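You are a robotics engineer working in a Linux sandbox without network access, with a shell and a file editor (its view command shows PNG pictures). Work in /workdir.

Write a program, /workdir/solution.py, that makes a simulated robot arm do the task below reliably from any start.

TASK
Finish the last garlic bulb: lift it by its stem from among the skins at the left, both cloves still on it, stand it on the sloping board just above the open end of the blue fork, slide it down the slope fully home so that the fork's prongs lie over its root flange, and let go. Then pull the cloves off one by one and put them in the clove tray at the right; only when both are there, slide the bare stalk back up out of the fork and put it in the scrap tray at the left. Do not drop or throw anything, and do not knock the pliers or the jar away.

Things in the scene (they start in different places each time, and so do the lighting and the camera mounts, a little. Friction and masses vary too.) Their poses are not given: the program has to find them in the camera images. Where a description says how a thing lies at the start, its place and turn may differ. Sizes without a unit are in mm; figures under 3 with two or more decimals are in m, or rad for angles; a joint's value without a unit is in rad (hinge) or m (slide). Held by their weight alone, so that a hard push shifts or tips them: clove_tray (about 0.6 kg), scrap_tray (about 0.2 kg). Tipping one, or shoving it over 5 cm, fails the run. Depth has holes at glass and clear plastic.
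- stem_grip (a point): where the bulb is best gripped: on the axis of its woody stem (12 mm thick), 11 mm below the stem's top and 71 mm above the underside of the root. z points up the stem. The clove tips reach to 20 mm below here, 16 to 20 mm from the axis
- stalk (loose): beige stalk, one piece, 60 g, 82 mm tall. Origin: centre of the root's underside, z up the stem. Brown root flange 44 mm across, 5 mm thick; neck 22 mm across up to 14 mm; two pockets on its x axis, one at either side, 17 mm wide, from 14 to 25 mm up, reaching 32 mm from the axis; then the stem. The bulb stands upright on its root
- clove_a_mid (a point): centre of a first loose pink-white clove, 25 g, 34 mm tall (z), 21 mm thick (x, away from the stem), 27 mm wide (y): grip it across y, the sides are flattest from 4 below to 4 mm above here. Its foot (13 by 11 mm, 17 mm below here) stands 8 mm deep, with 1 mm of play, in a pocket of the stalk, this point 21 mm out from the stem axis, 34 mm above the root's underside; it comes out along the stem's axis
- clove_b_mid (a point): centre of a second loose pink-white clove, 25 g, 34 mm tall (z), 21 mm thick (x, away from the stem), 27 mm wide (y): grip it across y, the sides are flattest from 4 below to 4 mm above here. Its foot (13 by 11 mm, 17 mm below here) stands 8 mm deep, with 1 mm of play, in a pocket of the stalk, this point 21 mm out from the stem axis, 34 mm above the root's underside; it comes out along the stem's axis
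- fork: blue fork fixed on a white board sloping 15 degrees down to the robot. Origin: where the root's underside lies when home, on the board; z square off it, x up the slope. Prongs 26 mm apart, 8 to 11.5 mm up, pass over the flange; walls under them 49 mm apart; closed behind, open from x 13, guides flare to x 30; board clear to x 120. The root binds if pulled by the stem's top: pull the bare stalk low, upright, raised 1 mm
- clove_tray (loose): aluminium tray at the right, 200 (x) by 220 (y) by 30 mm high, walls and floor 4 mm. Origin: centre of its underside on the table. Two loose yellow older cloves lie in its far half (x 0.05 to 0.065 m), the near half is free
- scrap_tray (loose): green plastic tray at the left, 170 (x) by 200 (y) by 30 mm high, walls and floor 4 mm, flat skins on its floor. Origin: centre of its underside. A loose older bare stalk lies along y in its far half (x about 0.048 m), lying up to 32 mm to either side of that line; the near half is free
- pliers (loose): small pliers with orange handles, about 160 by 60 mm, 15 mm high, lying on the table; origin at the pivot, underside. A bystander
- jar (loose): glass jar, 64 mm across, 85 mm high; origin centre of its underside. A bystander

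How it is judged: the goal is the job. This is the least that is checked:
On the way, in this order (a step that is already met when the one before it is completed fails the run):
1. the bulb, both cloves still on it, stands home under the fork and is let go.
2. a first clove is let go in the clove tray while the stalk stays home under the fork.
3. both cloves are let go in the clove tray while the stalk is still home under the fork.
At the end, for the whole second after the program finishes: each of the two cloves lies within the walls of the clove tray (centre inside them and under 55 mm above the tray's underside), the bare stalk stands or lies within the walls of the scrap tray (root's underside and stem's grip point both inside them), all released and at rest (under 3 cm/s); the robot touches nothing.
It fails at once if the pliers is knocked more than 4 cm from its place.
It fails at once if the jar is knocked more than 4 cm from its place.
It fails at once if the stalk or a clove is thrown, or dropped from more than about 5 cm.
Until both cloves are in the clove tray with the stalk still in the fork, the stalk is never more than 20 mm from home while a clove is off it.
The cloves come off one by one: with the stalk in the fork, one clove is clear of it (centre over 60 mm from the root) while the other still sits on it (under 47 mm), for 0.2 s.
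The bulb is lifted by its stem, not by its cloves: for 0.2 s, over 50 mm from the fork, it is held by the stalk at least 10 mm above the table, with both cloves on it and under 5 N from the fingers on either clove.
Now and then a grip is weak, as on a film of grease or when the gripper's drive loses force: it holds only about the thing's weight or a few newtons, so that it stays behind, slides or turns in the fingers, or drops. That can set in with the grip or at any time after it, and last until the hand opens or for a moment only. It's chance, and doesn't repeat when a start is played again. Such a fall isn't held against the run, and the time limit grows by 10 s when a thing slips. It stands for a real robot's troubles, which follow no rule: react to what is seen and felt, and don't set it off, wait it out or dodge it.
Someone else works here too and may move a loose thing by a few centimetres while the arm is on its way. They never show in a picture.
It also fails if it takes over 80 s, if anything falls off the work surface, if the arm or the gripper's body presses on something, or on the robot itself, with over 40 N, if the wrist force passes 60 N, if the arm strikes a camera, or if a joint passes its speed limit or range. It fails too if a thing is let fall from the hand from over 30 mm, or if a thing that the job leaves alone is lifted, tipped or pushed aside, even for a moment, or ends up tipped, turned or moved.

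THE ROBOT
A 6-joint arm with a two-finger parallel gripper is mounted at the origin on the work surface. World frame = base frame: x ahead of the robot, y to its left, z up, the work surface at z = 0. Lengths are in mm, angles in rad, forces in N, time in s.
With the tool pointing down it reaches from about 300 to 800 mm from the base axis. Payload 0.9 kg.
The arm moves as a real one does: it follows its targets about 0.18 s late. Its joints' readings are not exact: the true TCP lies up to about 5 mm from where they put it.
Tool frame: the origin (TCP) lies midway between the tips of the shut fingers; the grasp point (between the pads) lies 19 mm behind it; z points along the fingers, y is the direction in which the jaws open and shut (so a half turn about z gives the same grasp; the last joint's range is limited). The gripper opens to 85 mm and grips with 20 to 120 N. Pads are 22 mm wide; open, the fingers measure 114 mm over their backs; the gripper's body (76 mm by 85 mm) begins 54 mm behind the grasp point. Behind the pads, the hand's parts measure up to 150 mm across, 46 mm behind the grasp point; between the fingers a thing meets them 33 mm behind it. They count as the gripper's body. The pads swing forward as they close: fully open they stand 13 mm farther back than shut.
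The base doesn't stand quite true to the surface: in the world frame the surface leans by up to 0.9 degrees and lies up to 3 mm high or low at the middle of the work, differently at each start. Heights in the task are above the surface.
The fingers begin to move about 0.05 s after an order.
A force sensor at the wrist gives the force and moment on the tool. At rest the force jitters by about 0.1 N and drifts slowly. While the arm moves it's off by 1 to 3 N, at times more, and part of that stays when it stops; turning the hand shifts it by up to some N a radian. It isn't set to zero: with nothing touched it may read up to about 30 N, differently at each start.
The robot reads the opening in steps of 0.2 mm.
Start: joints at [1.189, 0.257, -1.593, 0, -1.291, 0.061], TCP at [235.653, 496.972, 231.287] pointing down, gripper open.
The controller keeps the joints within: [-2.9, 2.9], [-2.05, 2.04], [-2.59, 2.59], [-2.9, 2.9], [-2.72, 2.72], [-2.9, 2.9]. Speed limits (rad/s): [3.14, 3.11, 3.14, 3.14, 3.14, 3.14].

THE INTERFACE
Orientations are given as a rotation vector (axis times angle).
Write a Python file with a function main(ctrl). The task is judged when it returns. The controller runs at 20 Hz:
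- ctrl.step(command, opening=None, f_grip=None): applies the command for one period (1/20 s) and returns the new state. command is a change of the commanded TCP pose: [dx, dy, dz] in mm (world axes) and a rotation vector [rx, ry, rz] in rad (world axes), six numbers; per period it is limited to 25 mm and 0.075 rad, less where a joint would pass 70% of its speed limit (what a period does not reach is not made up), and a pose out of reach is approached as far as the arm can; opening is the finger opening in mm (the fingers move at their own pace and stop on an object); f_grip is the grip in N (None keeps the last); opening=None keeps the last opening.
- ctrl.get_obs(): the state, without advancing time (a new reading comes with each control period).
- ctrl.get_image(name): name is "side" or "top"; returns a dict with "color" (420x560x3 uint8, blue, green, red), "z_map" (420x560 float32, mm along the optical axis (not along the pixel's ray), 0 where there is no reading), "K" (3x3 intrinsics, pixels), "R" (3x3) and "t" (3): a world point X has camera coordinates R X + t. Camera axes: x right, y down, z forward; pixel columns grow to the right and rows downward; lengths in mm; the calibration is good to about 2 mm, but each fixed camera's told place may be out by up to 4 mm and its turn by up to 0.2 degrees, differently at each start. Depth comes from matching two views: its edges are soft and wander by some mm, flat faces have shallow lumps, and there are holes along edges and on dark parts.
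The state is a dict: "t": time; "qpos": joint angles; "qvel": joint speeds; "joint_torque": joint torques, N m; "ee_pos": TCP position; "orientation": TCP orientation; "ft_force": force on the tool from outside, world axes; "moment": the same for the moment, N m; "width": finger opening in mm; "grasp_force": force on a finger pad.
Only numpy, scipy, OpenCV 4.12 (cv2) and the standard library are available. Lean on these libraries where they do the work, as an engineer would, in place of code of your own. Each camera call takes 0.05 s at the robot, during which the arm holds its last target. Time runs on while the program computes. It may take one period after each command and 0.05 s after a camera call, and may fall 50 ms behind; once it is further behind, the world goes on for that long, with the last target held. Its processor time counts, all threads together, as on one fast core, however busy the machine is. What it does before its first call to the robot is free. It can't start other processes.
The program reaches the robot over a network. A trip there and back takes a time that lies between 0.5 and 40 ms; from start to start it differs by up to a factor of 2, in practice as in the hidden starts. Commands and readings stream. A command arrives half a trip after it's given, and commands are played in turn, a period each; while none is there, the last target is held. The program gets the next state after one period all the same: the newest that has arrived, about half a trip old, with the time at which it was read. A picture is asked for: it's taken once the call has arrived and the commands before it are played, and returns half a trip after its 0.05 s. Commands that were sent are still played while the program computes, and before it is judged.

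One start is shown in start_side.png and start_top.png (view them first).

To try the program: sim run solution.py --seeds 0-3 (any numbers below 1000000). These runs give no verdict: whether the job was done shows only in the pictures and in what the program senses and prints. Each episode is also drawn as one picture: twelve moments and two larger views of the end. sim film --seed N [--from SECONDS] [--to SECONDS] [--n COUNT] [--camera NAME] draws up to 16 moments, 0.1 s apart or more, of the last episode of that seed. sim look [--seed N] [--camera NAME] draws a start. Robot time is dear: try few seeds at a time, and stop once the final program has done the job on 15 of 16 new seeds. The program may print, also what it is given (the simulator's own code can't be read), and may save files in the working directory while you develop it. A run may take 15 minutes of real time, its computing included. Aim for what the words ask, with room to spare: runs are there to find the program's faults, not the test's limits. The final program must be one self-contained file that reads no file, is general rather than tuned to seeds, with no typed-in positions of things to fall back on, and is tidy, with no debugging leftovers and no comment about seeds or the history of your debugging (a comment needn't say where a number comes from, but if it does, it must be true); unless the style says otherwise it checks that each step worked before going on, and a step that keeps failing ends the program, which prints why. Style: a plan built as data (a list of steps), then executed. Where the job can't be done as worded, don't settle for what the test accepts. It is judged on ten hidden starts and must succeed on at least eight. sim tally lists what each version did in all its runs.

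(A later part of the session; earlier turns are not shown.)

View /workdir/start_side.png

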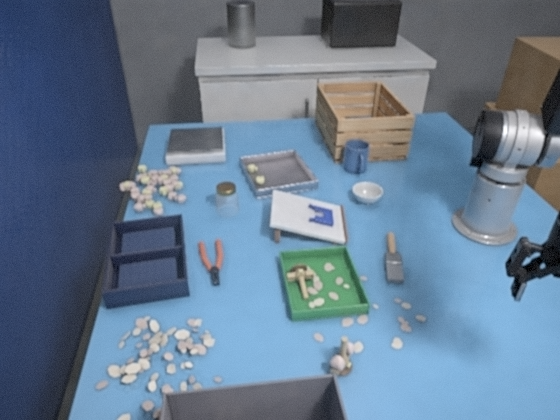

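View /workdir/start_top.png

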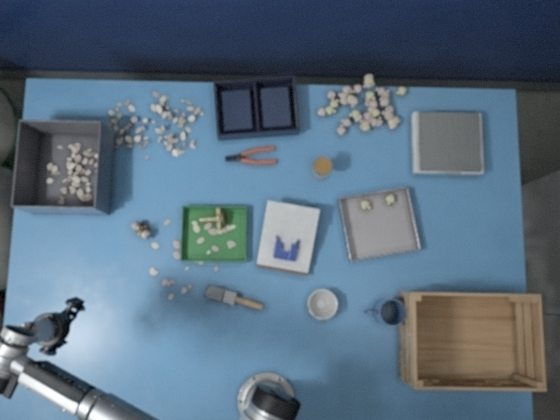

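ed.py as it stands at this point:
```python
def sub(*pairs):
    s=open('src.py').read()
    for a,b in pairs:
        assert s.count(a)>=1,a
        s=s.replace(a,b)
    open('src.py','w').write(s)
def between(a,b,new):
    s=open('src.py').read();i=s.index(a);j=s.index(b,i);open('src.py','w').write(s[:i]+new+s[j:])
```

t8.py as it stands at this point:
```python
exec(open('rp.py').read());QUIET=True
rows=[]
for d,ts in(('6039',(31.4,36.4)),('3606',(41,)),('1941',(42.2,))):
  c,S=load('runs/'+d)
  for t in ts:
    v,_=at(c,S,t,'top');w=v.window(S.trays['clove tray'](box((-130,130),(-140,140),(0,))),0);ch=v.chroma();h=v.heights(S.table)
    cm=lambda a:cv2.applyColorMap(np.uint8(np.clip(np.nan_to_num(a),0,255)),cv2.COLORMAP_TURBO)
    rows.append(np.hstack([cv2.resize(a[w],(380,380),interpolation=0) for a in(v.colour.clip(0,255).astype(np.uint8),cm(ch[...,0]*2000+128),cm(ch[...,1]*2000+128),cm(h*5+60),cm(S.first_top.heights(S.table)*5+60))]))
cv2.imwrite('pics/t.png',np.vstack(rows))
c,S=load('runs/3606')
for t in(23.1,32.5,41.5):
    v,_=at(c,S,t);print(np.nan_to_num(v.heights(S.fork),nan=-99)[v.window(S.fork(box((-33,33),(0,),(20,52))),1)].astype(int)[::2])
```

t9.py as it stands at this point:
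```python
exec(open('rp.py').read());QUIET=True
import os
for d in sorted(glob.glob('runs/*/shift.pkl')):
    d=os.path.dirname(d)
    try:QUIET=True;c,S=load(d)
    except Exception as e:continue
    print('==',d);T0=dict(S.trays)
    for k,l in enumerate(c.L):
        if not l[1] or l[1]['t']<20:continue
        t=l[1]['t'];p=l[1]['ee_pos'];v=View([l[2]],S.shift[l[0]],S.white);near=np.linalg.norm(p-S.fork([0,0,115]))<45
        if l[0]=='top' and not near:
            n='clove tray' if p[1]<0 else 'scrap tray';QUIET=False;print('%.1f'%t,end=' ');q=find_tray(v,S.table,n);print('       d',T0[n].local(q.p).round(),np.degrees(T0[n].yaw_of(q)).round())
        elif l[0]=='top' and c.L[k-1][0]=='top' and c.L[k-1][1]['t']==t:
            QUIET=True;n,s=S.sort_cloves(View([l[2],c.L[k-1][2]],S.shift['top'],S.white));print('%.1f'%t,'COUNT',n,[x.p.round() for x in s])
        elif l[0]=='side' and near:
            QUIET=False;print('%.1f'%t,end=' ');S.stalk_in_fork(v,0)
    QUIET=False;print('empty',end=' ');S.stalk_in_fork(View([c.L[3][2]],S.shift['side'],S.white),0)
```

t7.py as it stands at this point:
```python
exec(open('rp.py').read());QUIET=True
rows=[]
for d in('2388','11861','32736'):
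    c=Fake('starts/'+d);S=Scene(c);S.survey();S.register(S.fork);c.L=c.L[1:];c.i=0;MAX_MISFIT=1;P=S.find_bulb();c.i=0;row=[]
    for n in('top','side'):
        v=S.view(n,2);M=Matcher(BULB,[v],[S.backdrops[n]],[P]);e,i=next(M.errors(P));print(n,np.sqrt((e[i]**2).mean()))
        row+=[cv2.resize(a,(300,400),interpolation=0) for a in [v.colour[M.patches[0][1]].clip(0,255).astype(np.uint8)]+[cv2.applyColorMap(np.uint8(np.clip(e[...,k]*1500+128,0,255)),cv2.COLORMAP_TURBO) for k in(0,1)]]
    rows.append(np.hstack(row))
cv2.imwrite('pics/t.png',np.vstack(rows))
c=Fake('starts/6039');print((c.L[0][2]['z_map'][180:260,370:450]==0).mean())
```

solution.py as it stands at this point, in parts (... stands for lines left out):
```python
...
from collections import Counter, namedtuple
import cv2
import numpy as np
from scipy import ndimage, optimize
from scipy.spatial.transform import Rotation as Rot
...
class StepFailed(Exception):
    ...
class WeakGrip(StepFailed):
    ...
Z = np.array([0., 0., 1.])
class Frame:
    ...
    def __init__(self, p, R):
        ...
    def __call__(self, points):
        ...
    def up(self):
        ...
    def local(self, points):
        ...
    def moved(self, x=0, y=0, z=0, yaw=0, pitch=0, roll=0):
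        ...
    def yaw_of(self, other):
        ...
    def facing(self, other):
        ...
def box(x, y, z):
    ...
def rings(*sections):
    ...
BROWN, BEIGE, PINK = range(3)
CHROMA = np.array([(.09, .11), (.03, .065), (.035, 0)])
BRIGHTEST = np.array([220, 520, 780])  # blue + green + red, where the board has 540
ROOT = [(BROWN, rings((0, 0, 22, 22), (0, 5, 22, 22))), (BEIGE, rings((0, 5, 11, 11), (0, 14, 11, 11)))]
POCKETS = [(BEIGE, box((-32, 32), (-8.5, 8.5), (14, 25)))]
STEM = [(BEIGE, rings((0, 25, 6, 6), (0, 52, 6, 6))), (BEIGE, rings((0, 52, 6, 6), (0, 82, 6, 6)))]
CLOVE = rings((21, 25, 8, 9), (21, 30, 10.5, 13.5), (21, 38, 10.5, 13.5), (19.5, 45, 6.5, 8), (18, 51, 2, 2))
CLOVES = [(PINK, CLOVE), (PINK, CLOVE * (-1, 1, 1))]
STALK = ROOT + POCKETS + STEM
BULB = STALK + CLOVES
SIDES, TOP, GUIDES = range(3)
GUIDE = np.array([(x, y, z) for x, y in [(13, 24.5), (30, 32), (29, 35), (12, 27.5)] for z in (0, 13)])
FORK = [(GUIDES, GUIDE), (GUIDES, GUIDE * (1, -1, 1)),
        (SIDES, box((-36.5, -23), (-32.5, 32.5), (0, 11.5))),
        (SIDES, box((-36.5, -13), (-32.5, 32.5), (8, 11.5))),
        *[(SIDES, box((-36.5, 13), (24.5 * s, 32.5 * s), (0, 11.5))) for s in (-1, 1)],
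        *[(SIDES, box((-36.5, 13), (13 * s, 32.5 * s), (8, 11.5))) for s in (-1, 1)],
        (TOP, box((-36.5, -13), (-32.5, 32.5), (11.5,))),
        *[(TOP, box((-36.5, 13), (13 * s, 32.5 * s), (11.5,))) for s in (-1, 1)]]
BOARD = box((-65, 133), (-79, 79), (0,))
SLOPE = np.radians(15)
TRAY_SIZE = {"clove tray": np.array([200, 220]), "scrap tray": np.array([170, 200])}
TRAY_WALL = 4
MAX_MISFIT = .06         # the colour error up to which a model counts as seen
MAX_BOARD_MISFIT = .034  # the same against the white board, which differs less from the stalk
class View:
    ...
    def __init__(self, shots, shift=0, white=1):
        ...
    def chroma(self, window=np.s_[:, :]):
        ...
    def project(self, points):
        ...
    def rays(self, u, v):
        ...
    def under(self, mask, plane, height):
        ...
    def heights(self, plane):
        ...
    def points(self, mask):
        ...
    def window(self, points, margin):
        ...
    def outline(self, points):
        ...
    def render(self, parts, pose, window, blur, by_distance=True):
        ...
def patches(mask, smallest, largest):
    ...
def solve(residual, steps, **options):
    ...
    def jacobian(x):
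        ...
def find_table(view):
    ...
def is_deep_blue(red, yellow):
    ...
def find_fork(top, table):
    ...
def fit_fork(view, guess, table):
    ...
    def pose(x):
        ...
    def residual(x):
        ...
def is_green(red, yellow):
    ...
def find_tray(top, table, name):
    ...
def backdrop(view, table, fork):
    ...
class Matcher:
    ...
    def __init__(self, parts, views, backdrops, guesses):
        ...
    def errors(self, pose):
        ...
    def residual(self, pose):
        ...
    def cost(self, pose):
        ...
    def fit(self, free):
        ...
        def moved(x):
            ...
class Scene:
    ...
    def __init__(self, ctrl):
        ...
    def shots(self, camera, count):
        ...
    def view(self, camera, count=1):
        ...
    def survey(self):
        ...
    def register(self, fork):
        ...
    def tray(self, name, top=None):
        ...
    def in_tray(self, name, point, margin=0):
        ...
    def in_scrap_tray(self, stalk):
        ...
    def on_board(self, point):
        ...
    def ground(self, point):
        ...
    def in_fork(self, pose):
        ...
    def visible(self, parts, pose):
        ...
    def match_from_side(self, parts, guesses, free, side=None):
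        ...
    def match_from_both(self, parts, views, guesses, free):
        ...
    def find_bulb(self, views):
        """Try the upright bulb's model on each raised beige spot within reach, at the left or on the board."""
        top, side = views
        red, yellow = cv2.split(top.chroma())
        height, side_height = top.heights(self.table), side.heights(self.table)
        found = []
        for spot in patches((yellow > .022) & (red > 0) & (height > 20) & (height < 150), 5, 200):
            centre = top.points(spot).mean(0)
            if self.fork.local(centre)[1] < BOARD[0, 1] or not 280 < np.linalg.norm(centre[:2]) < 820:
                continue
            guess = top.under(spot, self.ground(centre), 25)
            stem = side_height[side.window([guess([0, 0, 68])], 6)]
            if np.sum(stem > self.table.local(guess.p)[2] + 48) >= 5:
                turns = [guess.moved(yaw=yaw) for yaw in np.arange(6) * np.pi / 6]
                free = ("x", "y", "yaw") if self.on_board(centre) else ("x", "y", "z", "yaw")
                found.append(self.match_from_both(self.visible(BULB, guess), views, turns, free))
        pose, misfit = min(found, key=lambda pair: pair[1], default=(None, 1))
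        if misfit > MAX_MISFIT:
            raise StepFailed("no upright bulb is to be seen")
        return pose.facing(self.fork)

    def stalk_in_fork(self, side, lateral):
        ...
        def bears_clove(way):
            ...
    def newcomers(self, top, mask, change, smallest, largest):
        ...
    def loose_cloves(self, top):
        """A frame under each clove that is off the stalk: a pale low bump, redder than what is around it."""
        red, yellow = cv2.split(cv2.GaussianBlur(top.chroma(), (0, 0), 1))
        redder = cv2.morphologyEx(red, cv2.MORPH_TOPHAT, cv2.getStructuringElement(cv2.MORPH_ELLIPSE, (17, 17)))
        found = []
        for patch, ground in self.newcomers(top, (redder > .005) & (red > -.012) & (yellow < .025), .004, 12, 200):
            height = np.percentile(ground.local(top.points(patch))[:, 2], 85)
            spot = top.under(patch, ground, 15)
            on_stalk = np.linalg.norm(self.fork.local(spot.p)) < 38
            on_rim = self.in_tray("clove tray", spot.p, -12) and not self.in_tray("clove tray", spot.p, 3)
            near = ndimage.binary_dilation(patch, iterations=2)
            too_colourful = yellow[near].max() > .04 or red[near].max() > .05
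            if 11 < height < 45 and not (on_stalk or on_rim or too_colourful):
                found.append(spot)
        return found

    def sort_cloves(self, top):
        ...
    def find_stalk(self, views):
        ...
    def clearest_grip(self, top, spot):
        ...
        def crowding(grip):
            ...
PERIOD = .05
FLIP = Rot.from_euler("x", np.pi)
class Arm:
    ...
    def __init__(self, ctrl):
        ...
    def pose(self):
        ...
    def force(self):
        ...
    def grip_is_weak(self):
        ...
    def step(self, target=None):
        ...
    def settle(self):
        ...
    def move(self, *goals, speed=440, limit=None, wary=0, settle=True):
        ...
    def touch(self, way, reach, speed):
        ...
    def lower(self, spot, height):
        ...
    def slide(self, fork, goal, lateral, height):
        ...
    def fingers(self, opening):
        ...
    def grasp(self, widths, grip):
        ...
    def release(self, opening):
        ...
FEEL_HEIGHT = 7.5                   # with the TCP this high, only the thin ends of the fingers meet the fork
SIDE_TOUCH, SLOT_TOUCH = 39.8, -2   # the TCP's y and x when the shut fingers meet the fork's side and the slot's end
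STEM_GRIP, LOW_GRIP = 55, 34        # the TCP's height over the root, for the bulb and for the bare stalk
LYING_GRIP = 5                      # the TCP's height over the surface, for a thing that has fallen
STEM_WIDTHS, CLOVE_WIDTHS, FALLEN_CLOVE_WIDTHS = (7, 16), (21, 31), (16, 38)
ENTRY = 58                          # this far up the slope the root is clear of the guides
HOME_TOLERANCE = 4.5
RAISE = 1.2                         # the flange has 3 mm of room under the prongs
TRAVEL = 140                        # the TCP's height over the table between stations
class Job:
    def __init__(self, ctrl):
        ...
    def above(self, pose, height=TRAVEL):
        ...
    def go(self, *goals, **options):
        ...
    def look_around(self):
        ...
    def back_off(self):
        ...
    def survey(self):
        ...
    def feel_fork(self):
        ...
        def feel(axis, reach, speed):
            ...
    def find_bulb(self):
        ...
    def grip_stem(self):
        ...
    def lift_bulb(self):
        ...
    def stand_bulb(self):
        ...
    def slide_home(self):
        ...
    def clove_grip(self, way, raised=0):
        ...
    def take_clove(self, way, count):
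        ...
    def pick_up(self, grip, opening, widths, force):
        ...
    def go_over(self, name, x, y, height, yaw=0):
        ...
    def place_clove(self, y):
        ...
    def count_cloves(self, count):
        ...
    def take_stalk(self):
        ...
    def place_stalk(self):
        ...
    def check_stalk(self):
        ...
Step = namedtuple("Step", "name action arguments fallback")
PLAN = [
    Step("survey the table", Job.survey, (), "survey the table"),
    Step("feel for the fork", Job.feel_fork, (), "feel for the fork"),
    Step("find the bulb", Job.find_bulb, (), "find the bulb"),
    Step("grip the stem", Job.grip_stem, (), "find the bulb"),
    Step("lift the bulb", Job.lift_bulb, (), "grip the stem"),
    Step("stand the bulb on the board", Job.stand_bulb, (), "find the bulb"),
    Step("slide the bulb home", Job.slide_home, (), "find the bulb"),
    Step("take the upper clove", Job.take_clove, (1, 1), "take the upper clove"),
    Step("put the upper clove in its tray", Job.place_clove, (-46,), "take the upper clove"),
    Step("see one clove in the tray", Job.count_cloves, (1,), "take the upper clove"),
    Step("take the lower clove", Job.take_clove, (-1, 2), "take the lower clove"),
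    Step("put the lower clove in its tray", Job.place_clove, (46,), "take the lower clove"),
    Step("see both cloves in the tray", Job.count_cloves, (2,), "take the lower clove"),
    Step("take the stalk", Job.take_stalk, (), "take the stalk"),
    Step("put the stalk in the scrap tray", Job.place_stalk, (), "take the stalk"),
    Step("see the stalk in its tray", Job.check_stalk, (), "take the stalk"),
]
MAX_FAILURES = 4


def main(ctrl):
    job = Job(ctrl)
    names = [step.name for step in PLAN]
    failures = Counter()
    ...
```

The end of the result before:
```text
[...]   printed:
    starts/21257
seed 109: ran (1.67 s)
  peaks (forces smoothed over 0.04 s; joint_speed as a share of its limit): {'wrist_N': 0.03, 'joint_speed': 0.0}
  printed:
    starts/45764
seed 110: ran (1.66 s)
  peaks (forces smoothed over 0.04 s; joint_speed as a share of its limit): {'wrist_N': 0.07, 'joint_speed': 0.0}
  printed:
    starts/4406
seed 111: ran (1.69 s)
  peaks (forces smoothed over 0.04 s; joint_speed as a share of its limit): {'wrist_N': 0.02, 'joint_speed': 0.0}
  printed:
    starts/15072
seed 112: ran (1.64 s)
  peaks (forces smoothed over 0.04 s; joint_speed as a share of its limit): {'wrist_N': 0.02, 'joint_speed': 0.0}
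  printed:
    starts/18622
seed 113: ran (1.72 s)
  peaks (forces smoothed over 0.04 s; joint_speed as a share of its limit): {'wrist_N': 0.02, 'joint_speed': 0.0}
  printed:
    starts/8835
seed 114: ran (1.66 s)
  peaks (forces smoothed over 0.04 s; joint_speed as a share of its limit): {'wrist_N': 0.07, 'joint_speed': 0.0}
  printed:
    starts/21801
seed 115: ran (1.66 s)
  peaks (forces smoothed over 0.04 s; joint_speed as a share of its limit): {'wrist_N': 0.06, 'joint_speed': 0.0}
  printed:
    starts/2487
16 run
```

```bash
cd /workdir && cat > t7.py <<'E'
exec(open('rp.py').read())
d='starts/2487'
c=Fake(d);S=Scene(c);S.survey();S.register(S.fork)
print(S.white)
try:S.find_bulb(S.first)
except StepFailed as e:print(e)
top,side=S.first
red,yel=cv2.split(top.chroma());h=top.heights(S.table)
w=top.window(S.fork(box((-150,200),(60,450),(0,))),0);print(w)
def up(a):return cv2.resize(a,None,fx=4,fy=4,interpolation=cv2.INTER_NEAREST)
g=lambda a:cv2.cvtColor(np.uint8(np.clip(np.nan_to_num(a),0,255)),cv2.COLOR_GRAY2BGR)
A=np.hstack([up(np.uint8(top.colour[w].clip(0,255))),up(g(yel[w]*2000+128)),up(g(red[w]*2000+128)),up(g(h[w]*3))])
B=cv2.resize(np.uint8(side.colour.clip(0,255)),None,fx=2,fy=2)
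o=np.zeros((A.shape[0]+B.shape[0],max(A.shape[1],B.shape[1]),3),np.uint8);o[:A.shape[0],:A.shape[1]]=A;o[A.shape[0]:,:B.shape[1]]=B
cv2.imwrite('pics/t.png',o)
E
python3 t7.py
```

View /workdir/pics/t.png

```text
fork [ 535.6 -145.2   45.6] 5.7 36.4 [ 2.7  3.7 -6.6] 4.5
calib [ 2.   2.1 -2.8] [-2.  -2.1  2.8] [0. 0. 0.]
clove tray [ 562.  -363.9    7.3] 4.0 172.0
scrap tray [626.  324.1   3.8] 0.0 162.8
[0.7949208 0.817398  0.801481 ]
no upright bulb is to be seen
(slice(np.int64(146), np.int64(278), None), slice(np.int64(161), np.int64(307), None))
```

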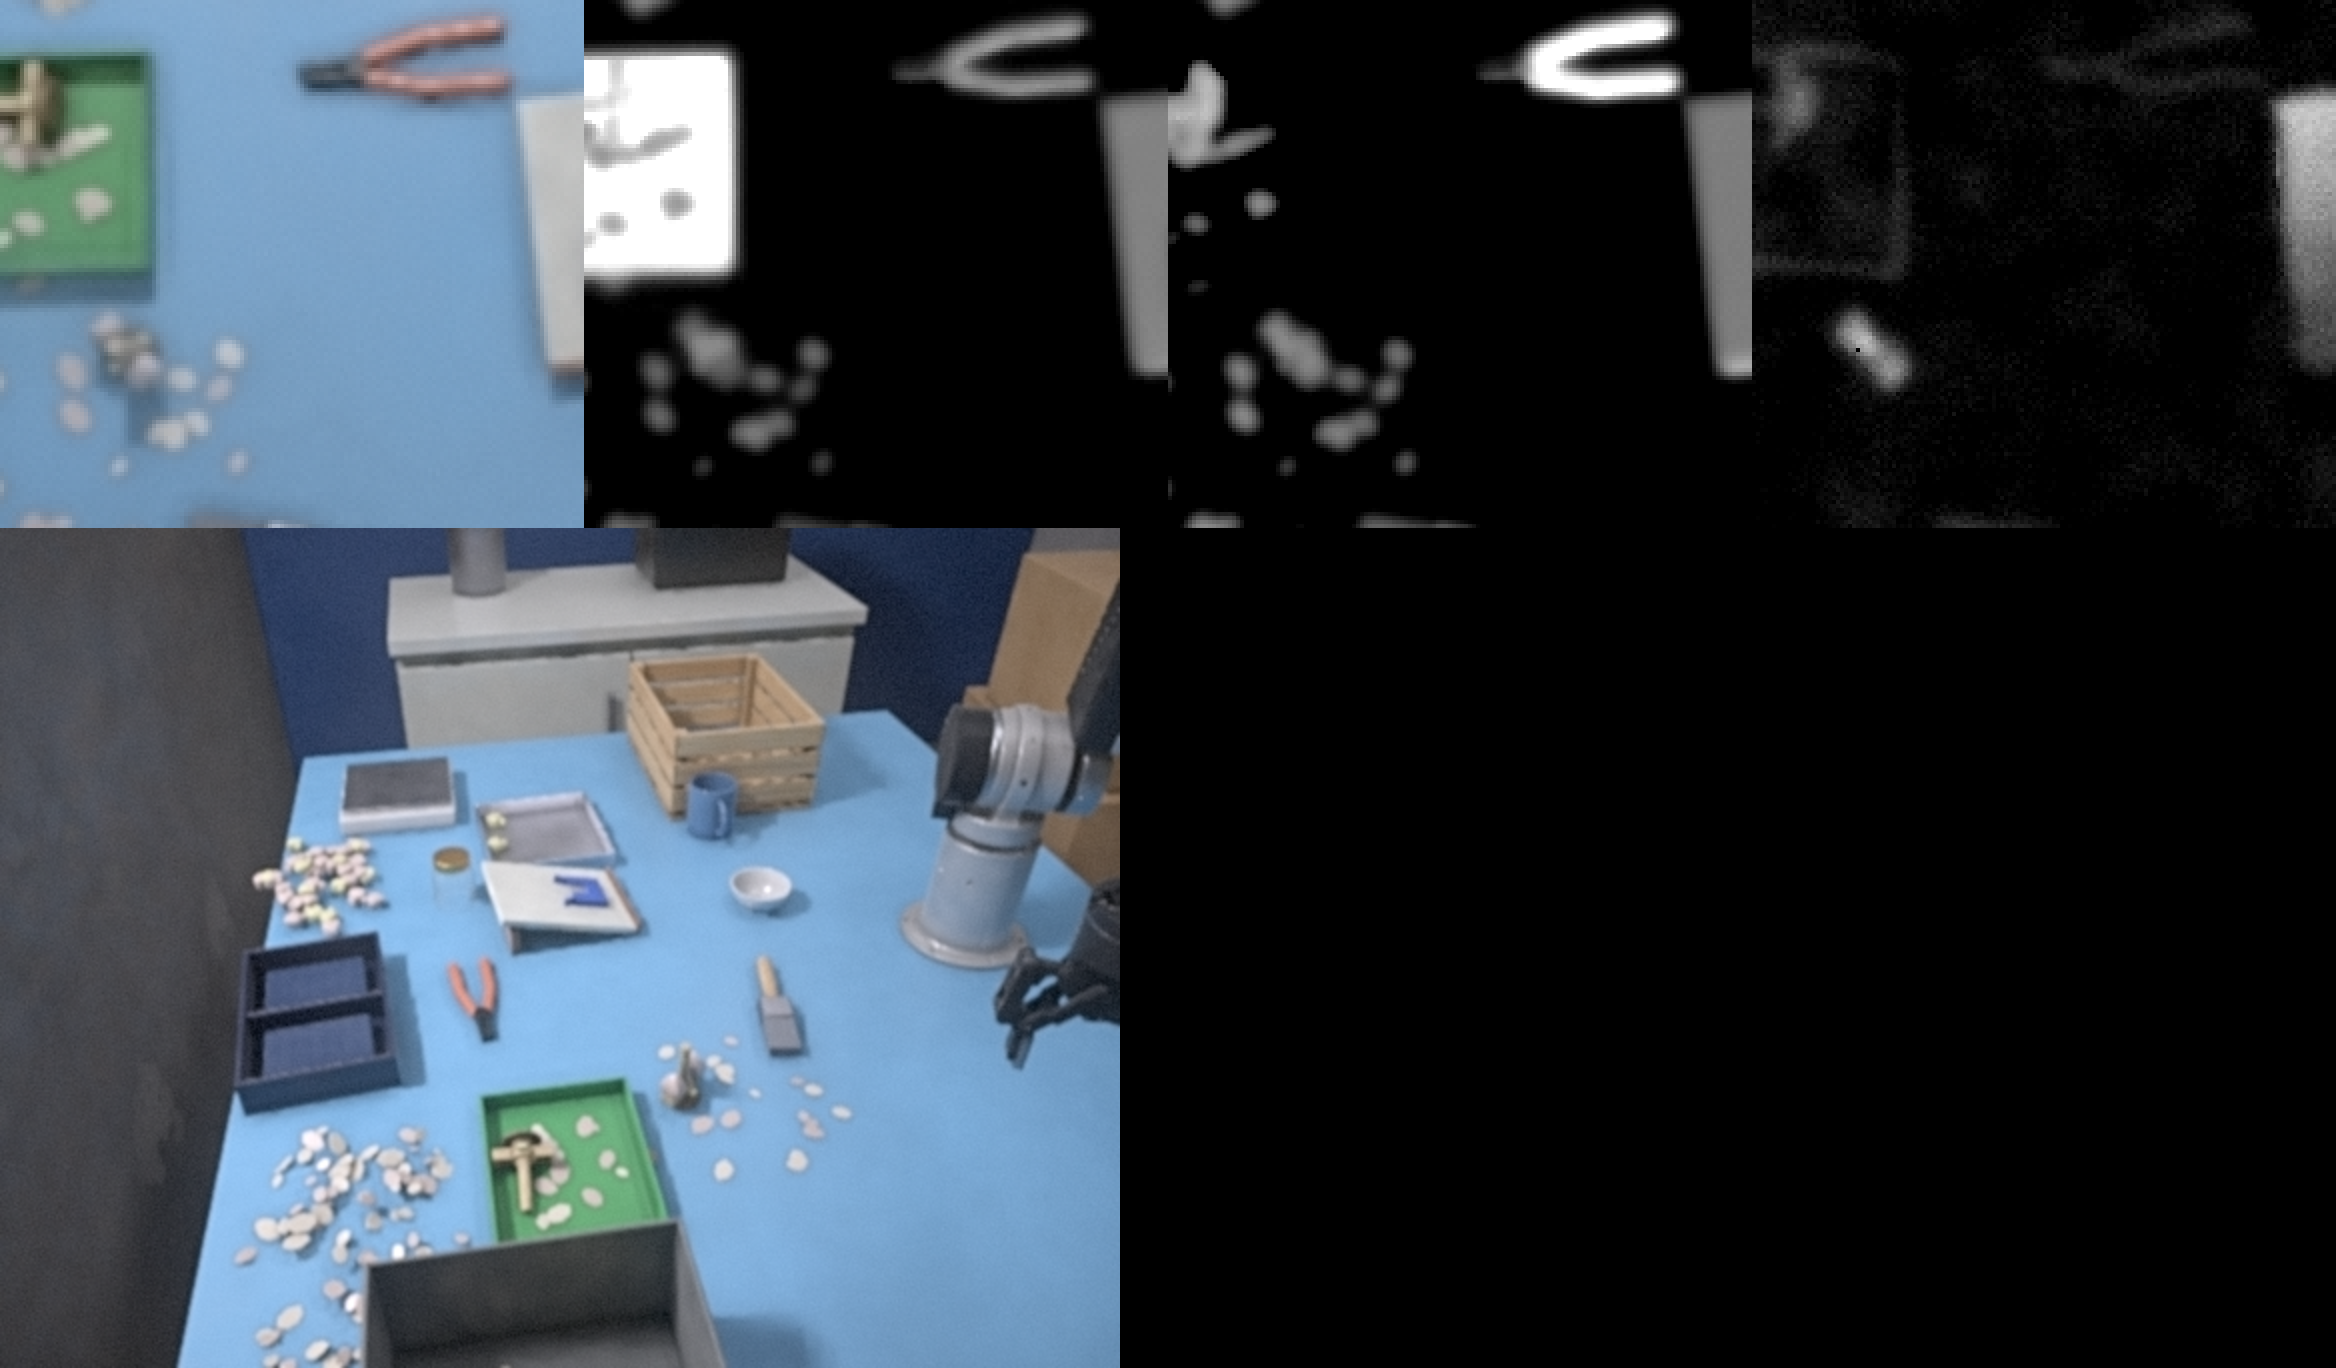

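```bash
cd /workdir && cp src.py src_v15.py && cat > t8.py <<'E'
import time
exec(open('rp.py').read())
import sys
old=open('src_v15.py').read()
ns={'log':lambda*a:None};exec(old,ns)
for d in sorted(glob.glob('starts/*')):
    QUIET=True
    c=Fake(d);S=Scene(c);S.survey();S.register(S.fork)
    C=[];_l=log
    def log(*a):
        if a[0]=='cand':C.append((np.round(a[2],0).tolist(),round(float(a[-1]),3)))
    t=time.process_time()
    try:b=S.find_bulb(S.first)
    except StepFailed as e:b=None
    t=time.process_time()-t;log=_l
    try:o=ns['Scene'].find_bulb(S,S.first)
    except Exception as e:o=None
    print(d,'%.2f'%t,b and np.round(b.p),b and o and (np.round(o.local(b.p),1).tolist(),round(np.degrees(o.yaw_of(b)),1)),C)
E
python3 - <<'E'
from ed import *
sub(('''each raised beige spot within reach''','''each raised pale spot within reach'''),
('''patches((yellow > .022) & (red > 0) & (height > 20) & (height < 150), 5, 200)''','''patches((yellow > -.025) & (red > -.02) & (height > 20) & (height < 150), 20, 400)'''))
E
python3 t8.py
```

```text
starts/11850 0.08 [362. 342.  10.] ([0.1, -0.0, 0.0], np.float64(0.6)) [([-1.0, -3.0, 6.0], 0.018)]
starts/11861 0.07 [518. 164.   3.] ([-0.0, 0.1, 0.1], np.float64(-1.0)) [([0.0, -2.0, 2.0], 0.036)]
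starts/12572 0.07 [394. 318.   3.] ([0.0, -0.0, -0.4], np.float64(-0.6)) [([-2.0, 0.0, -0.0], 0.038)]
starts/13026 0.16 [442. 116.   5.] ([1.2, 0.5, 1.7], np.float64(0.1)) [([-11.0, 0.0, 42.0], 0.066), ([-1.0, -0.0, 2.0], 0.026)]
starts/15018 0.07 [486. 180.   4.] ([-0.1, 0.1, 0.0], np.float64(0.5)) [([-2.0, -2.0, 1.0], 0.024)]
starts/15072 0.04 [399. 203.   0.] ([-0.1, 0.8, -0.7], np.float64(-0.0)) [([-0.0, -0.0, 0.0], 0.02)]
starts/16187 0.07 [468. 190.   1.] ([-0.1, 0.1, 0.1], np.float64(-0.0)) [([-5.0, -3.0, 1.0], 0.019)]
starts/18622 0.07 [356. 393.  -6.] ([0.1, 0.0, -0.1], np.float64(-0.4)) [([-1.0, -3.0, -0.0], 0.02)]
starts/1941 0.07 [517. 205.  -1.] ([0.0, 0.0, -0.3], np.float64(-2.6)) [([-3.0, -2.0, 1.0], 0.028)]
starts/21257 0.15 [481. 346.   4.] ([-0.1, 0.2, 0.3], np.float64(-0.4)) [([-7.0, -1.0, 14.0], 0.073), ([0.0, -4.0, 2.0], 0.024)]
starts/21801 0.11 [416. 276.  -5.] ([0.0, 0.0, 0.1], np.float64(-0.1)) [([-5.0, -0.0, 14.0], 0.066), ([1.0, -3.0, 2.0], 0.017)]
starts/22736 0.05 [437. 136.   4.] ([-0.5, 1.0, 0.8], np.float64(-2.8)) [([1.0, 3.0, 4.0], 0.025)]
starts/23492 0.06 [376. 323.   2.] ([-0.0, 0.2, 0.2], np.float64(0.5)) [([-1.0, -2.0, 1.0], 0.023)]
starts/2388 0.14 [487. 167.  -2.] ([-0.1, -0.1, -0.1], np.float64(-1.0)) [([-8.0, -2.0, 22.0], 0.073), ([-2.0, -1.0, 1.0], 0.045)]
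starts/23961 0.07 [462. 396.  -2.] ([0.1, -0.2, -0.6], np.float64(0.5)) [([-1.0, -3.0, -2.0], 0.027)]
starts/2487 0.06 [478. 240.   8.] None [([-3.0, -5.0, 3.0], 0.035)]
starts/26694 0.06 [424. 355.   4.] ([0.2, 0.4, -0.5], np.float64(2.6)) [([0.0, -0.0, 2.0], 0.023)]
starts/27291 0.16 [353. 344.   6.] ([0.6, 0.5, 1.6], np.float64(15.3)) [([-13.0, -5.0, 8.0], 0.071), ([-1.0, -1.0, 10.0], 0.026)]
starts/31573 0.07 [431. 304.   2.] ([0.1, 0.3, -0.4], np.float64(-2.7)) [([-2.0, -2.0, 3.0], 0.024)]
starts/32736 0.06 [512. 184.  -2.] ([0.3, 0.7, 0.4], np.float64(0.7)) [([-1.0, -2.0, -1.0], 0.033)]
starts/32829 0.15 [443. 156.   2.] ([-0.1, -0.1, -0.3], np.float64(0.2)) [([-12.0, -3.0, 12.0], 0.065), ([2.0, 1.0, 3.0], 0.02)]
starts/32855 0.07 [389. 212.  10.] ([-0.0, -0.0, -0.1], np.float64(0.1)) [([-1.0, -1.0, 7.0], 0.021)]
starts/3484 0.07 [454. 198.   1.] ([-0.3, 0.4, 0.2], np.float64(-1.0)) [([-0.0, -2.0, -1.0], 0.029)]
starts/3606 0.12 [409. 179.   3.] ([-0.1, -0.0, 0.0], np.float64(-0.7)) [([-2.0, -3.0, 9.0], 0.07), ([2.0, 6.0, 2.0], 0.02)]
starts/395 0.06 [466. 286.  13.] ([0.4, 0.3, 0.4], np.float64(-1.4)) [([-2.0, -2.0, 3.0], 0.018)]
starts/40184 0.07 [478. 193.   2.] ([-0.4, 0.2, 0.6], np.float64(-1.2)) [([-3.0, -4.0, -2.0], 0.032)]
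starts/4139 0.12 [560. 140.  -6.] ([0.1, -0.0, -0.2], np.float64(1.4)) [([-4.0, -0.0, 11.0], 0.07), ([0.0, -1.0, -0.0], 0.025)]
starts/43107 0.15 [405. 263.   9.] ([-0.0, -0.0, -1.4], np.float64(0.1)) [([-6.0, -2.0, 12.0], 0.072), ([-1.0, -1.0, 5.0], 0.03)]
starts/4406 0.06 [433. 273.  10.] ([0.1, -0.1, -0.1], np.float64(1.0)) [([0.0, 2.0, 3.0], 0.022)]
starts/45764 0.08 [358. 328.  -4.] ([-0.1, 0.0, -0.6], np.float64(0.1)) [([-0.0, -1.0, 3.0], 0.022)]
starts/5998 0.12 [505. 194.   3.] ([-0.1, 0.1, 0.2], np.float64(0.1)) [([-2.0, -3.0, 9.0], 0.06), ([-3.0, -3.0, 2.0], 0.021)]
starts/6039 0.06 [377. 380.   0.] ([0.4, -0.8, -2.0], np.float64(2.3)) [([-5.0, -3.0, -2.0], 0.025)]
starts/6786 0.14 [458. 161.  -0.] ([0.0, 0.3, -0.1], np.float64(-1.1)) [([-6.0, -2.0, 14.0], 0.062), ([0.0, -0.0, 1.0], 0.021)]
starts/6848 0.13 [456. 140.   0.] ([0.1, 0.1, -0.2], np.float64(-0.3)) [([-6.0, -3.0, 10.0], 0.07), ([1.0, 0.0, 3.0], 0.021)]
starts/7117 0.06 [542. 212.   5.] ([0.0, -0.0, -0.5], np.float64(-0.1)) [([-1.0, -0.0, 2.0], 0.02)]
starts/8835 0.07 [412. 179.   2.] ([0.1, 0.2, -0.6], np.float64(-0.2)) [([-3.0, 2.0, -1.0], 0.023)]
```

```bash
cd /workdir && cat > t9.py <<'E'
exec(open('rp.py').read())
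ns={'log':lambda*a:print('old',*a)};exec(open('src_v15.py').read(),ns)
T=[]
for d in ['starts/27291','starts/2487','starts/5998','starts/2388']:
    c=Fake(d);S=Scene(c);S.survey();S.register(S.fork)
    b=S.find_bulb(S.first)
    try:o=ns['Scene'].find_bulb(S,S.first)
    except Exception:o=b
    row=[]
    for v in S.first:
        u0,v0=np.int32(v.project(b([0,0,35])))-25
        base=cv2.resize(np.uint8(v.colour.clip(0,255))[v0:v0+50,u0:u0+50],None,fx=6,fy=6,interpolation=cv2.INTER_CUBIC)
        row.append(base)
        for p in (b,o):
            a=base.copy()
            for k,P in BULB:cv2.polylines(a,[cv2.convexHull(np.int32((v.project(p(P))-(u0,v0)+.5)*6))],True,(0,0,255))
            row.append(a)
    T.append(np.hstack(row))
cv2.imwrite('pics/t.png',np.vstack(T))
E
python3 t9.py
```

View /workdir/pics/t.png

```text
fork [ 458.7 -118.6   33.1] -4.0 36.9 [4.4 6.6 8.5] -4.5
calib [1.2 3.3 4.7] [-1.2 -3.3 -4.7] [0. 0. 0.]
clove tray [ 489.2 -386.7    3.3] 4.0 176.4
scrap tray [561.2 225.3  -1.6] 12.0 157.2
cand [ 765.1 -174.4   10.3] [-13.   -4.8   7.7] 96.9 0.071
cand [353.3 344.1   6.4] [-1.3 -1.4  9.9] -6.3 0.026
old cand [352.6267403  343.81503107   4.83997508] [ 0.91205064 -0.48699481  8.27112708] 158.3452423926602 0.023386129812487305
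fork [ 535.6 -145.2   45.6] 5.7 36.4 [ 2.7  3.7 -6.6] 4.5
calib [ 2.   2.1 -2.8] [-2.  -2.1  2.8] [0. 0. 0.]
clove tray [ 562.  -363.9    7.3] 4.0 172.0
scrap tray [626.  324.1   3.8] 0.0 162.8
cand [477.6 240.4   7.6] [-3.1 -4.6  2.9] 53.6 0.035
fork [ 496.9 -115.    35.3] -3.2 34.6 [-4.6 -3.2  1.4] -3.4
calib [-2.5 -1.5  0.1] [ 2.5  1.5 -0.1] [0. 0. 0.]
clove tray [ 461.5 -347.5    0.2] 0.0 171.1
scrap tray [649.5 284.5   1.2] 0.0 148.6
cand [ 769.4 -169.8    8.3] [-2.3 -3.4  9.2] 93.7 0.06
cand [505.3 193.9   3.5] [-2.5 -2.8  1.7] 141.5 0.021
old cand [505.27691122 193.7860052    3.27735735] [-2.14626766 -1.75225545  1.53782045] 141.41499463101673 0.021224321937215716
fork [414.9   2.6  35.9] -15.9 37.0 [ 8.6  0.9 -5. ] -16.0
calib [ 4.7 -0.9 -1.3] [-4.7  0.9  1.3] [0. 0. 0.]
clove tray [ 580.7 -350.9    0.2] -12.0 169.0
scrap tray [620.7 357.1  -3.5] -4.0 160.9
cand [ 744.1 -133.1   21.9] [-8.5 -1.9 22.3] 91.5 0.073
cand [486.5 167.4  -2.5] [-2.  -1.4  0.5] 148.7 0.045
old cand [486.64352944 167.33251673  -2.3551023 ] [-1.33109569  0.24709244  0.64536102] 149.7601002671836 0.04511733279191116
```

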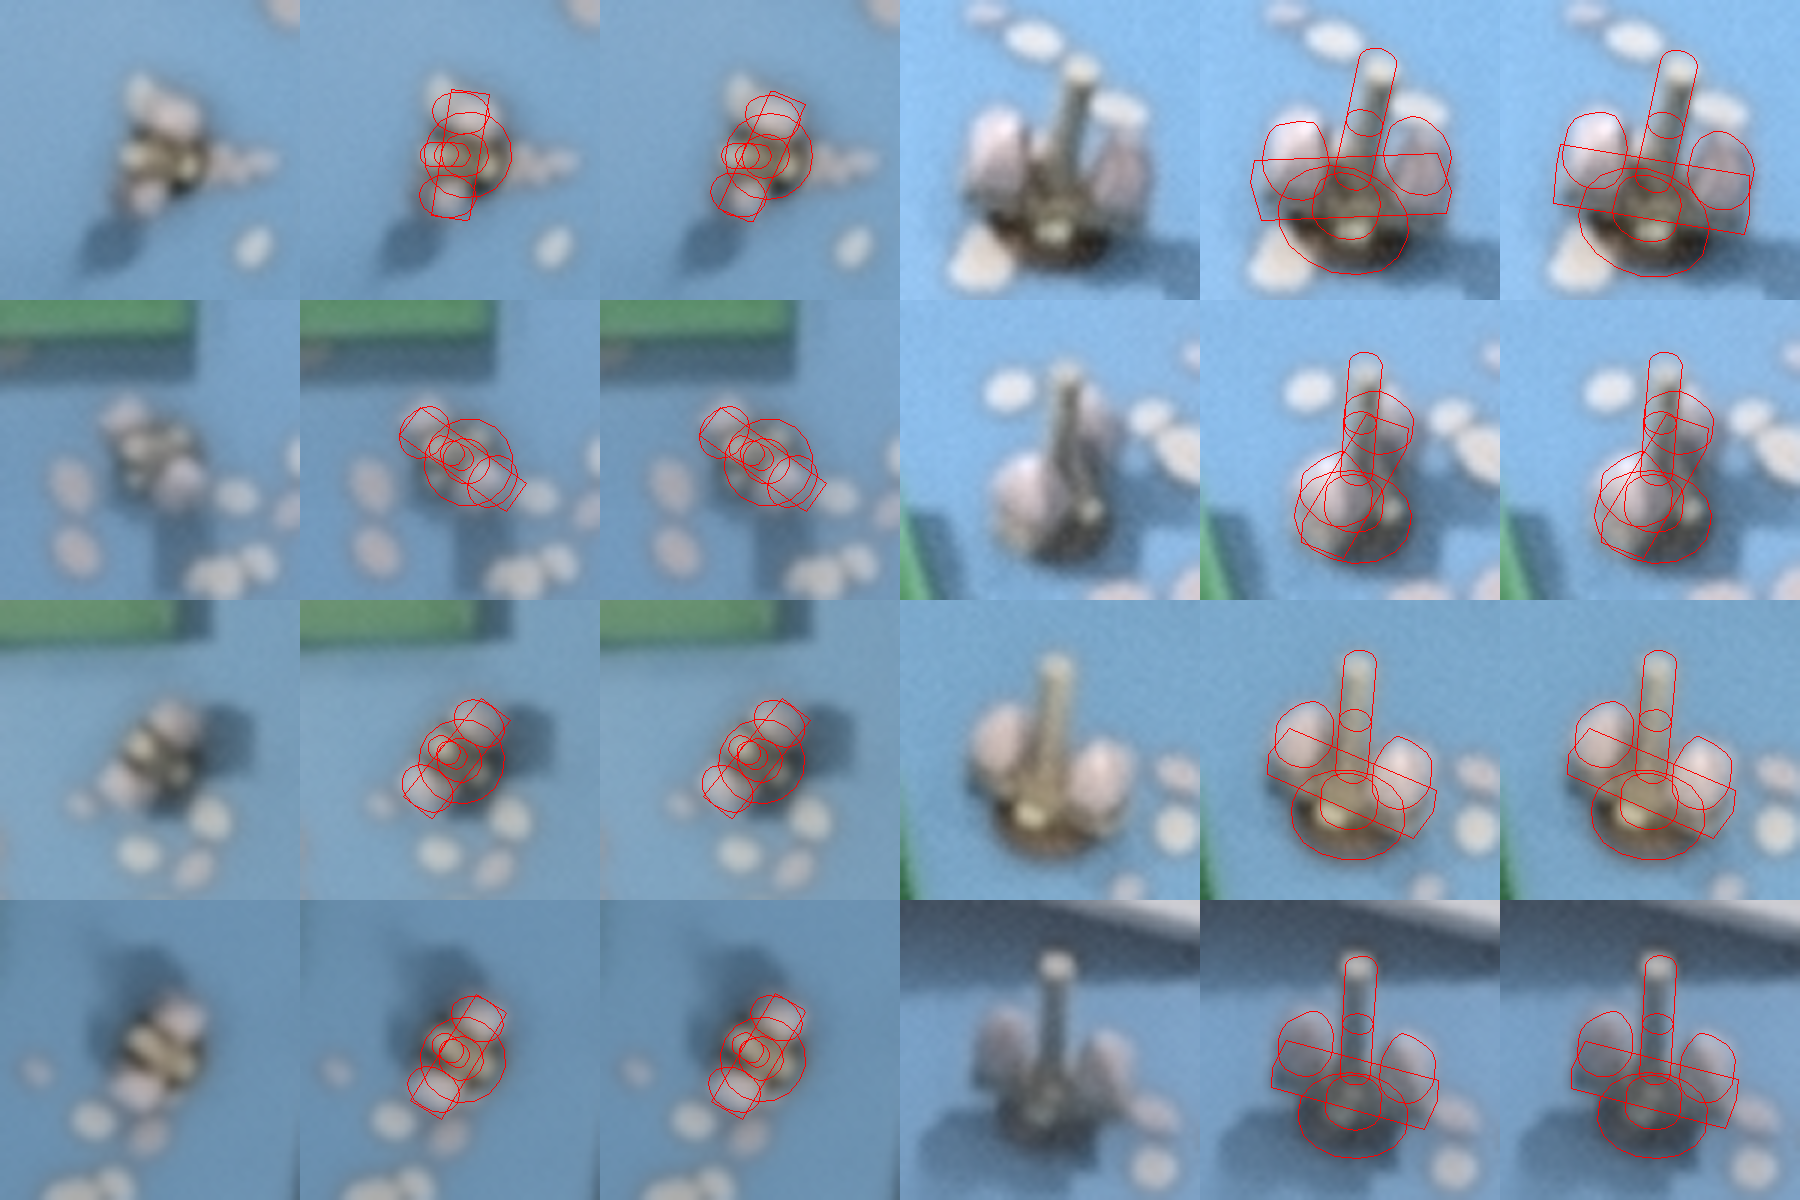

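```bash
cd /workdir && python3 - <<'E'
from ed import *
sub(('''            if self.fork.local(centre)[1] < BOARD[0, 1] or not 280 < np.linalg.norm(centre[:2]) < 820:
                continue
''','''            likely = self.on_board(centre) or centre[1] > self.fork.p[1] + BOARD[-1, 1]
            if not likely or not 280 < np.linalg.norm(centre[:2]) < 820:
                continue
'''),
('''                turns = [guess.moved(yaw=yaw) for yaw in np.arange(6) * np.pi / 6]
                free = ("x", "y", "yaw") if self.on_board(centre) else ("x", "y", "z", "yaw")
                found.append(self.match_from_both(self.visible(BULB, guess), views, turns, free))
''','''                free = ("x", "y", "yaw") if self.on_board(centre) else ("x", "y", "z", "yaw")
                parts, pose = self.visible(BULB, guess), guess
                for turns in (np.arange(6) * np.pi / 6, np.linspace(-.4, .4, 7)):
                    pose, misfit = self.match_from_both(parts, views, [pose.moved(yaw=yaw) for yaw in turns], free)
                found.append((pose, misfit))
'''),
('MAX_FAILURES = 4','MAX_FAILURES = 5'),
('''            if 11 < height < 45 and not''','''            if 11 < height < 41 and not'''))
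E
python3 t8.py; grep -h '^ *pink\|pink ' -r runs --include=*.txt 2>/dev/null | head; ls runs | head -3; ls runs/$(ls runs | head -1) | tail -5
```

```text
starts/11850 0.10 [362. 342.  10.] ([0.0, 0.0, 0.0], np.float64(0.6)) [([-1.0, -3.0, 6.0], 0.019)]
starts/11861 0.09 [518. 164.   3.] ([-0.0, 0.0, 0.1], np.float64(-1.0)) [([0.0, -2.0, 2.0], 0.036)]
starts/12572 0.10 [394. 318.   3.] ([0.0, -0.0, -0.4], np.float64(-0.6)) [([-2.0, 0.0, -0.0], 0.038)]
starts/13026 0.09 [442. 116.   4.] ([1.4, 0.5, 1.4], np.float64(-1.0)) [([-1.0, -0.0, 2.0], 0.026)]
starts/15018 0.10 [486. 180.   4.] ([-0.1, 0.1, 0.1], np.float64(0.2)) [([-2.0, -2.0, 1.0], 0.024)]
starts/15072 0.07 [399. 203.   1.] ([-0.1, 0.8, -0.3], np.float64(0.2)) [([-0.0, -0.0, 1.0], 0.02)]
starts/16187 0.09 [468. 190.   1.] ([-0.0, 0.0, 0.0], np.float64(0.1)) [([-5.0, -3.0, 1.0], 0.019)]
starts/18622 0.09 [356. 393.  -6.] ([0.1, -0.0, -0.1], np.float64(-0.4)) [([-1.0, -3.0, -0.0], 0.02)]
starts/1941 0.11 [517. 205.  -1.] ([-0.3, 0.0, 0.2], np.float64(0.1)) [([-3.0, -2.0, 1.0], 0.028)]
starts/21257 0.10 [481. 346.   5.] ([-0.1, 0.1, 0.5], np.float64(-0.1)) [([-0.0, -4.0, 2.0], 0.024)]
starts/21801 0.09 [416. 276.  -5.] ([0.0, 0.0, 0.1], np.float64(-0.1)) [([1.0, -3.0, 2.0], 0.017)]
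starts/22736 0.09 [437. 136.   4.] ([-0.3, 0.7, 0.5], np.float64(-0.6)) [([0.0, 3.0, 3.0], 0.024)]
starts/23492 0.08 [376. 323.   2.] ([-0.0, 0.2, 0.2], np.float64(0.5)) [([-1.0, -2.0, 1.0], 0.023)]
starts/2388 0.07 [486. 167.  -3.] ([-0.2, -0.1, -0.2], np.float64(-1.3)) [([-2.0, -1.0, 0.0], 0.045)]
starts/23961 0.10 [462. 396.  -2.] ([0.1, -0.2, -0.6], np.float64(0.5)) [([-1.0, -3.0, -2.0], 0.027)]
starts/2487 0.09 [478. 240.   8.] None [([-3.0, -5.0, 3.0], 0.035)]
starts/26694 0.09 [424. 355.   4.] ([0.2, 0.4, -0.5], np.float64(2.6)) [([0.0, -0.0, 2.0], 0.023)]
starts/27291 0.10 [353. 344.   6.] ([0.5, 0.5, 1.6], np.float64(0.1)) [([-1.0, -1.0, 10.0], 0.024)]
starts/31573 0.09 [431. 304.   2.] ([0.0, 0.3, -0.4], np.float64(-2.8)) [([-2.0, -2.0, 3.0], 0.024)]
starts/32736 0.09 [512. 184.  -2.] ([0.3, 0.7, 0.4], np.float64(0.7)) [([-1.0, -2.0, -1.0], 0.033)]
starts/32829 0.08 [443. 156.   2.] ([0.1, -0.0, 0.2], np.float64(0.2)) [([2.0, 2.0, 4.0], 0.02)]
starts/32855 0.10 [389. 212.  10.] ([-0.0, -0.1, -0.1], np.float64(0.1)) [([-1.0, -1.0, 7.0], 0.021)]
starts/3484 0.09 [454. 198.   1.] ([-0.2, 0.4, 0.2], np.float64(-0.9)) [([-0.0, -2.0, -1.0], 0.029)]
starts/3606 0.08 [409. 179.   4.] ([-0.0, 0.0, 0.1], np.float64(-0.1)) [([2.0, 6.0, 3.0], 0.021)]
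starts/395 0.09 [465. 286.  13.] ([0.1, 0.3, 0.5], np.float64(-0.7)) [([-3.0, -2.0, 3.0], 0.018)]
starts/40184 0.10 [478. 193.   2.] ([-0.4, 0.2, 0.6], np.float64(-1.2)) [([-3.0, -4.0, -2.0], 0.032)]
starts/4139 0.09 [560. 140.  -6.] ([0.1, -0.0, -0.2], np.float64(1.4)) [([0.0, -1.0, -0.0], 0.025)]
starts/43107 0.10 [405. 263.   9.] ([-0.1, -0.1, -1.1], np.float64(0.1)) [([-1.0, -1.0, 6.0], 0.03)]
starts/4406 0.08 [433. 273.  10.] ([0.1, -0.1, -0.1], np.float64(1.0)) [([0.0, 2.0, 3.0], 0.022)]
starts/45764 0.10 [358. 328.  -3.] ([-0.1, 0.0, -0.1], np.float64(-0.7)) [([-0.0, -1.0, 3.0], 0.022)]
starts/5998 0.09 [505. 194.   3.] ([0.0, -0.1, -0.2], np.float64(-0.1)) [([-3.0, -3.0, 1.0], 0.021)]
starts/6039 0.10 [378. 381.   1.] ([-0.1, 0.3, -1.3], np.float64(11.9)) [([-4.0, -2.0, -1.0], 0.023)]
starts/6786 0.08 [458. 161.  -0.] ([0.0, 0.3, -0.1], np.float64(-1.1)) [([0.0, -0.0, 1.0], 0.021)]
starts/6848 0.08 [456. 140.   0.] ([0.1, 0.1, -0.2], np.float64(-0.3)) [([1.0, 0.0, 3.0], 0.021)]
starts/7117 0.09 [542. 212.   5.] ([0.0, -0.0, -0.5], np.float64(-0.1)) [([-1.0, -0.0, 2.0], 0.02)]
starts/8835 0.09 [412. 179.   2.] ([0.1, 0.2, -0.6], np.float64(-0.2)) [([-3.0, 2.0, -1.0], 0.023)]
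11850
11861
13026
026.pkl
027.pkl
028.pkl
log.pkl
shift.pkl
```

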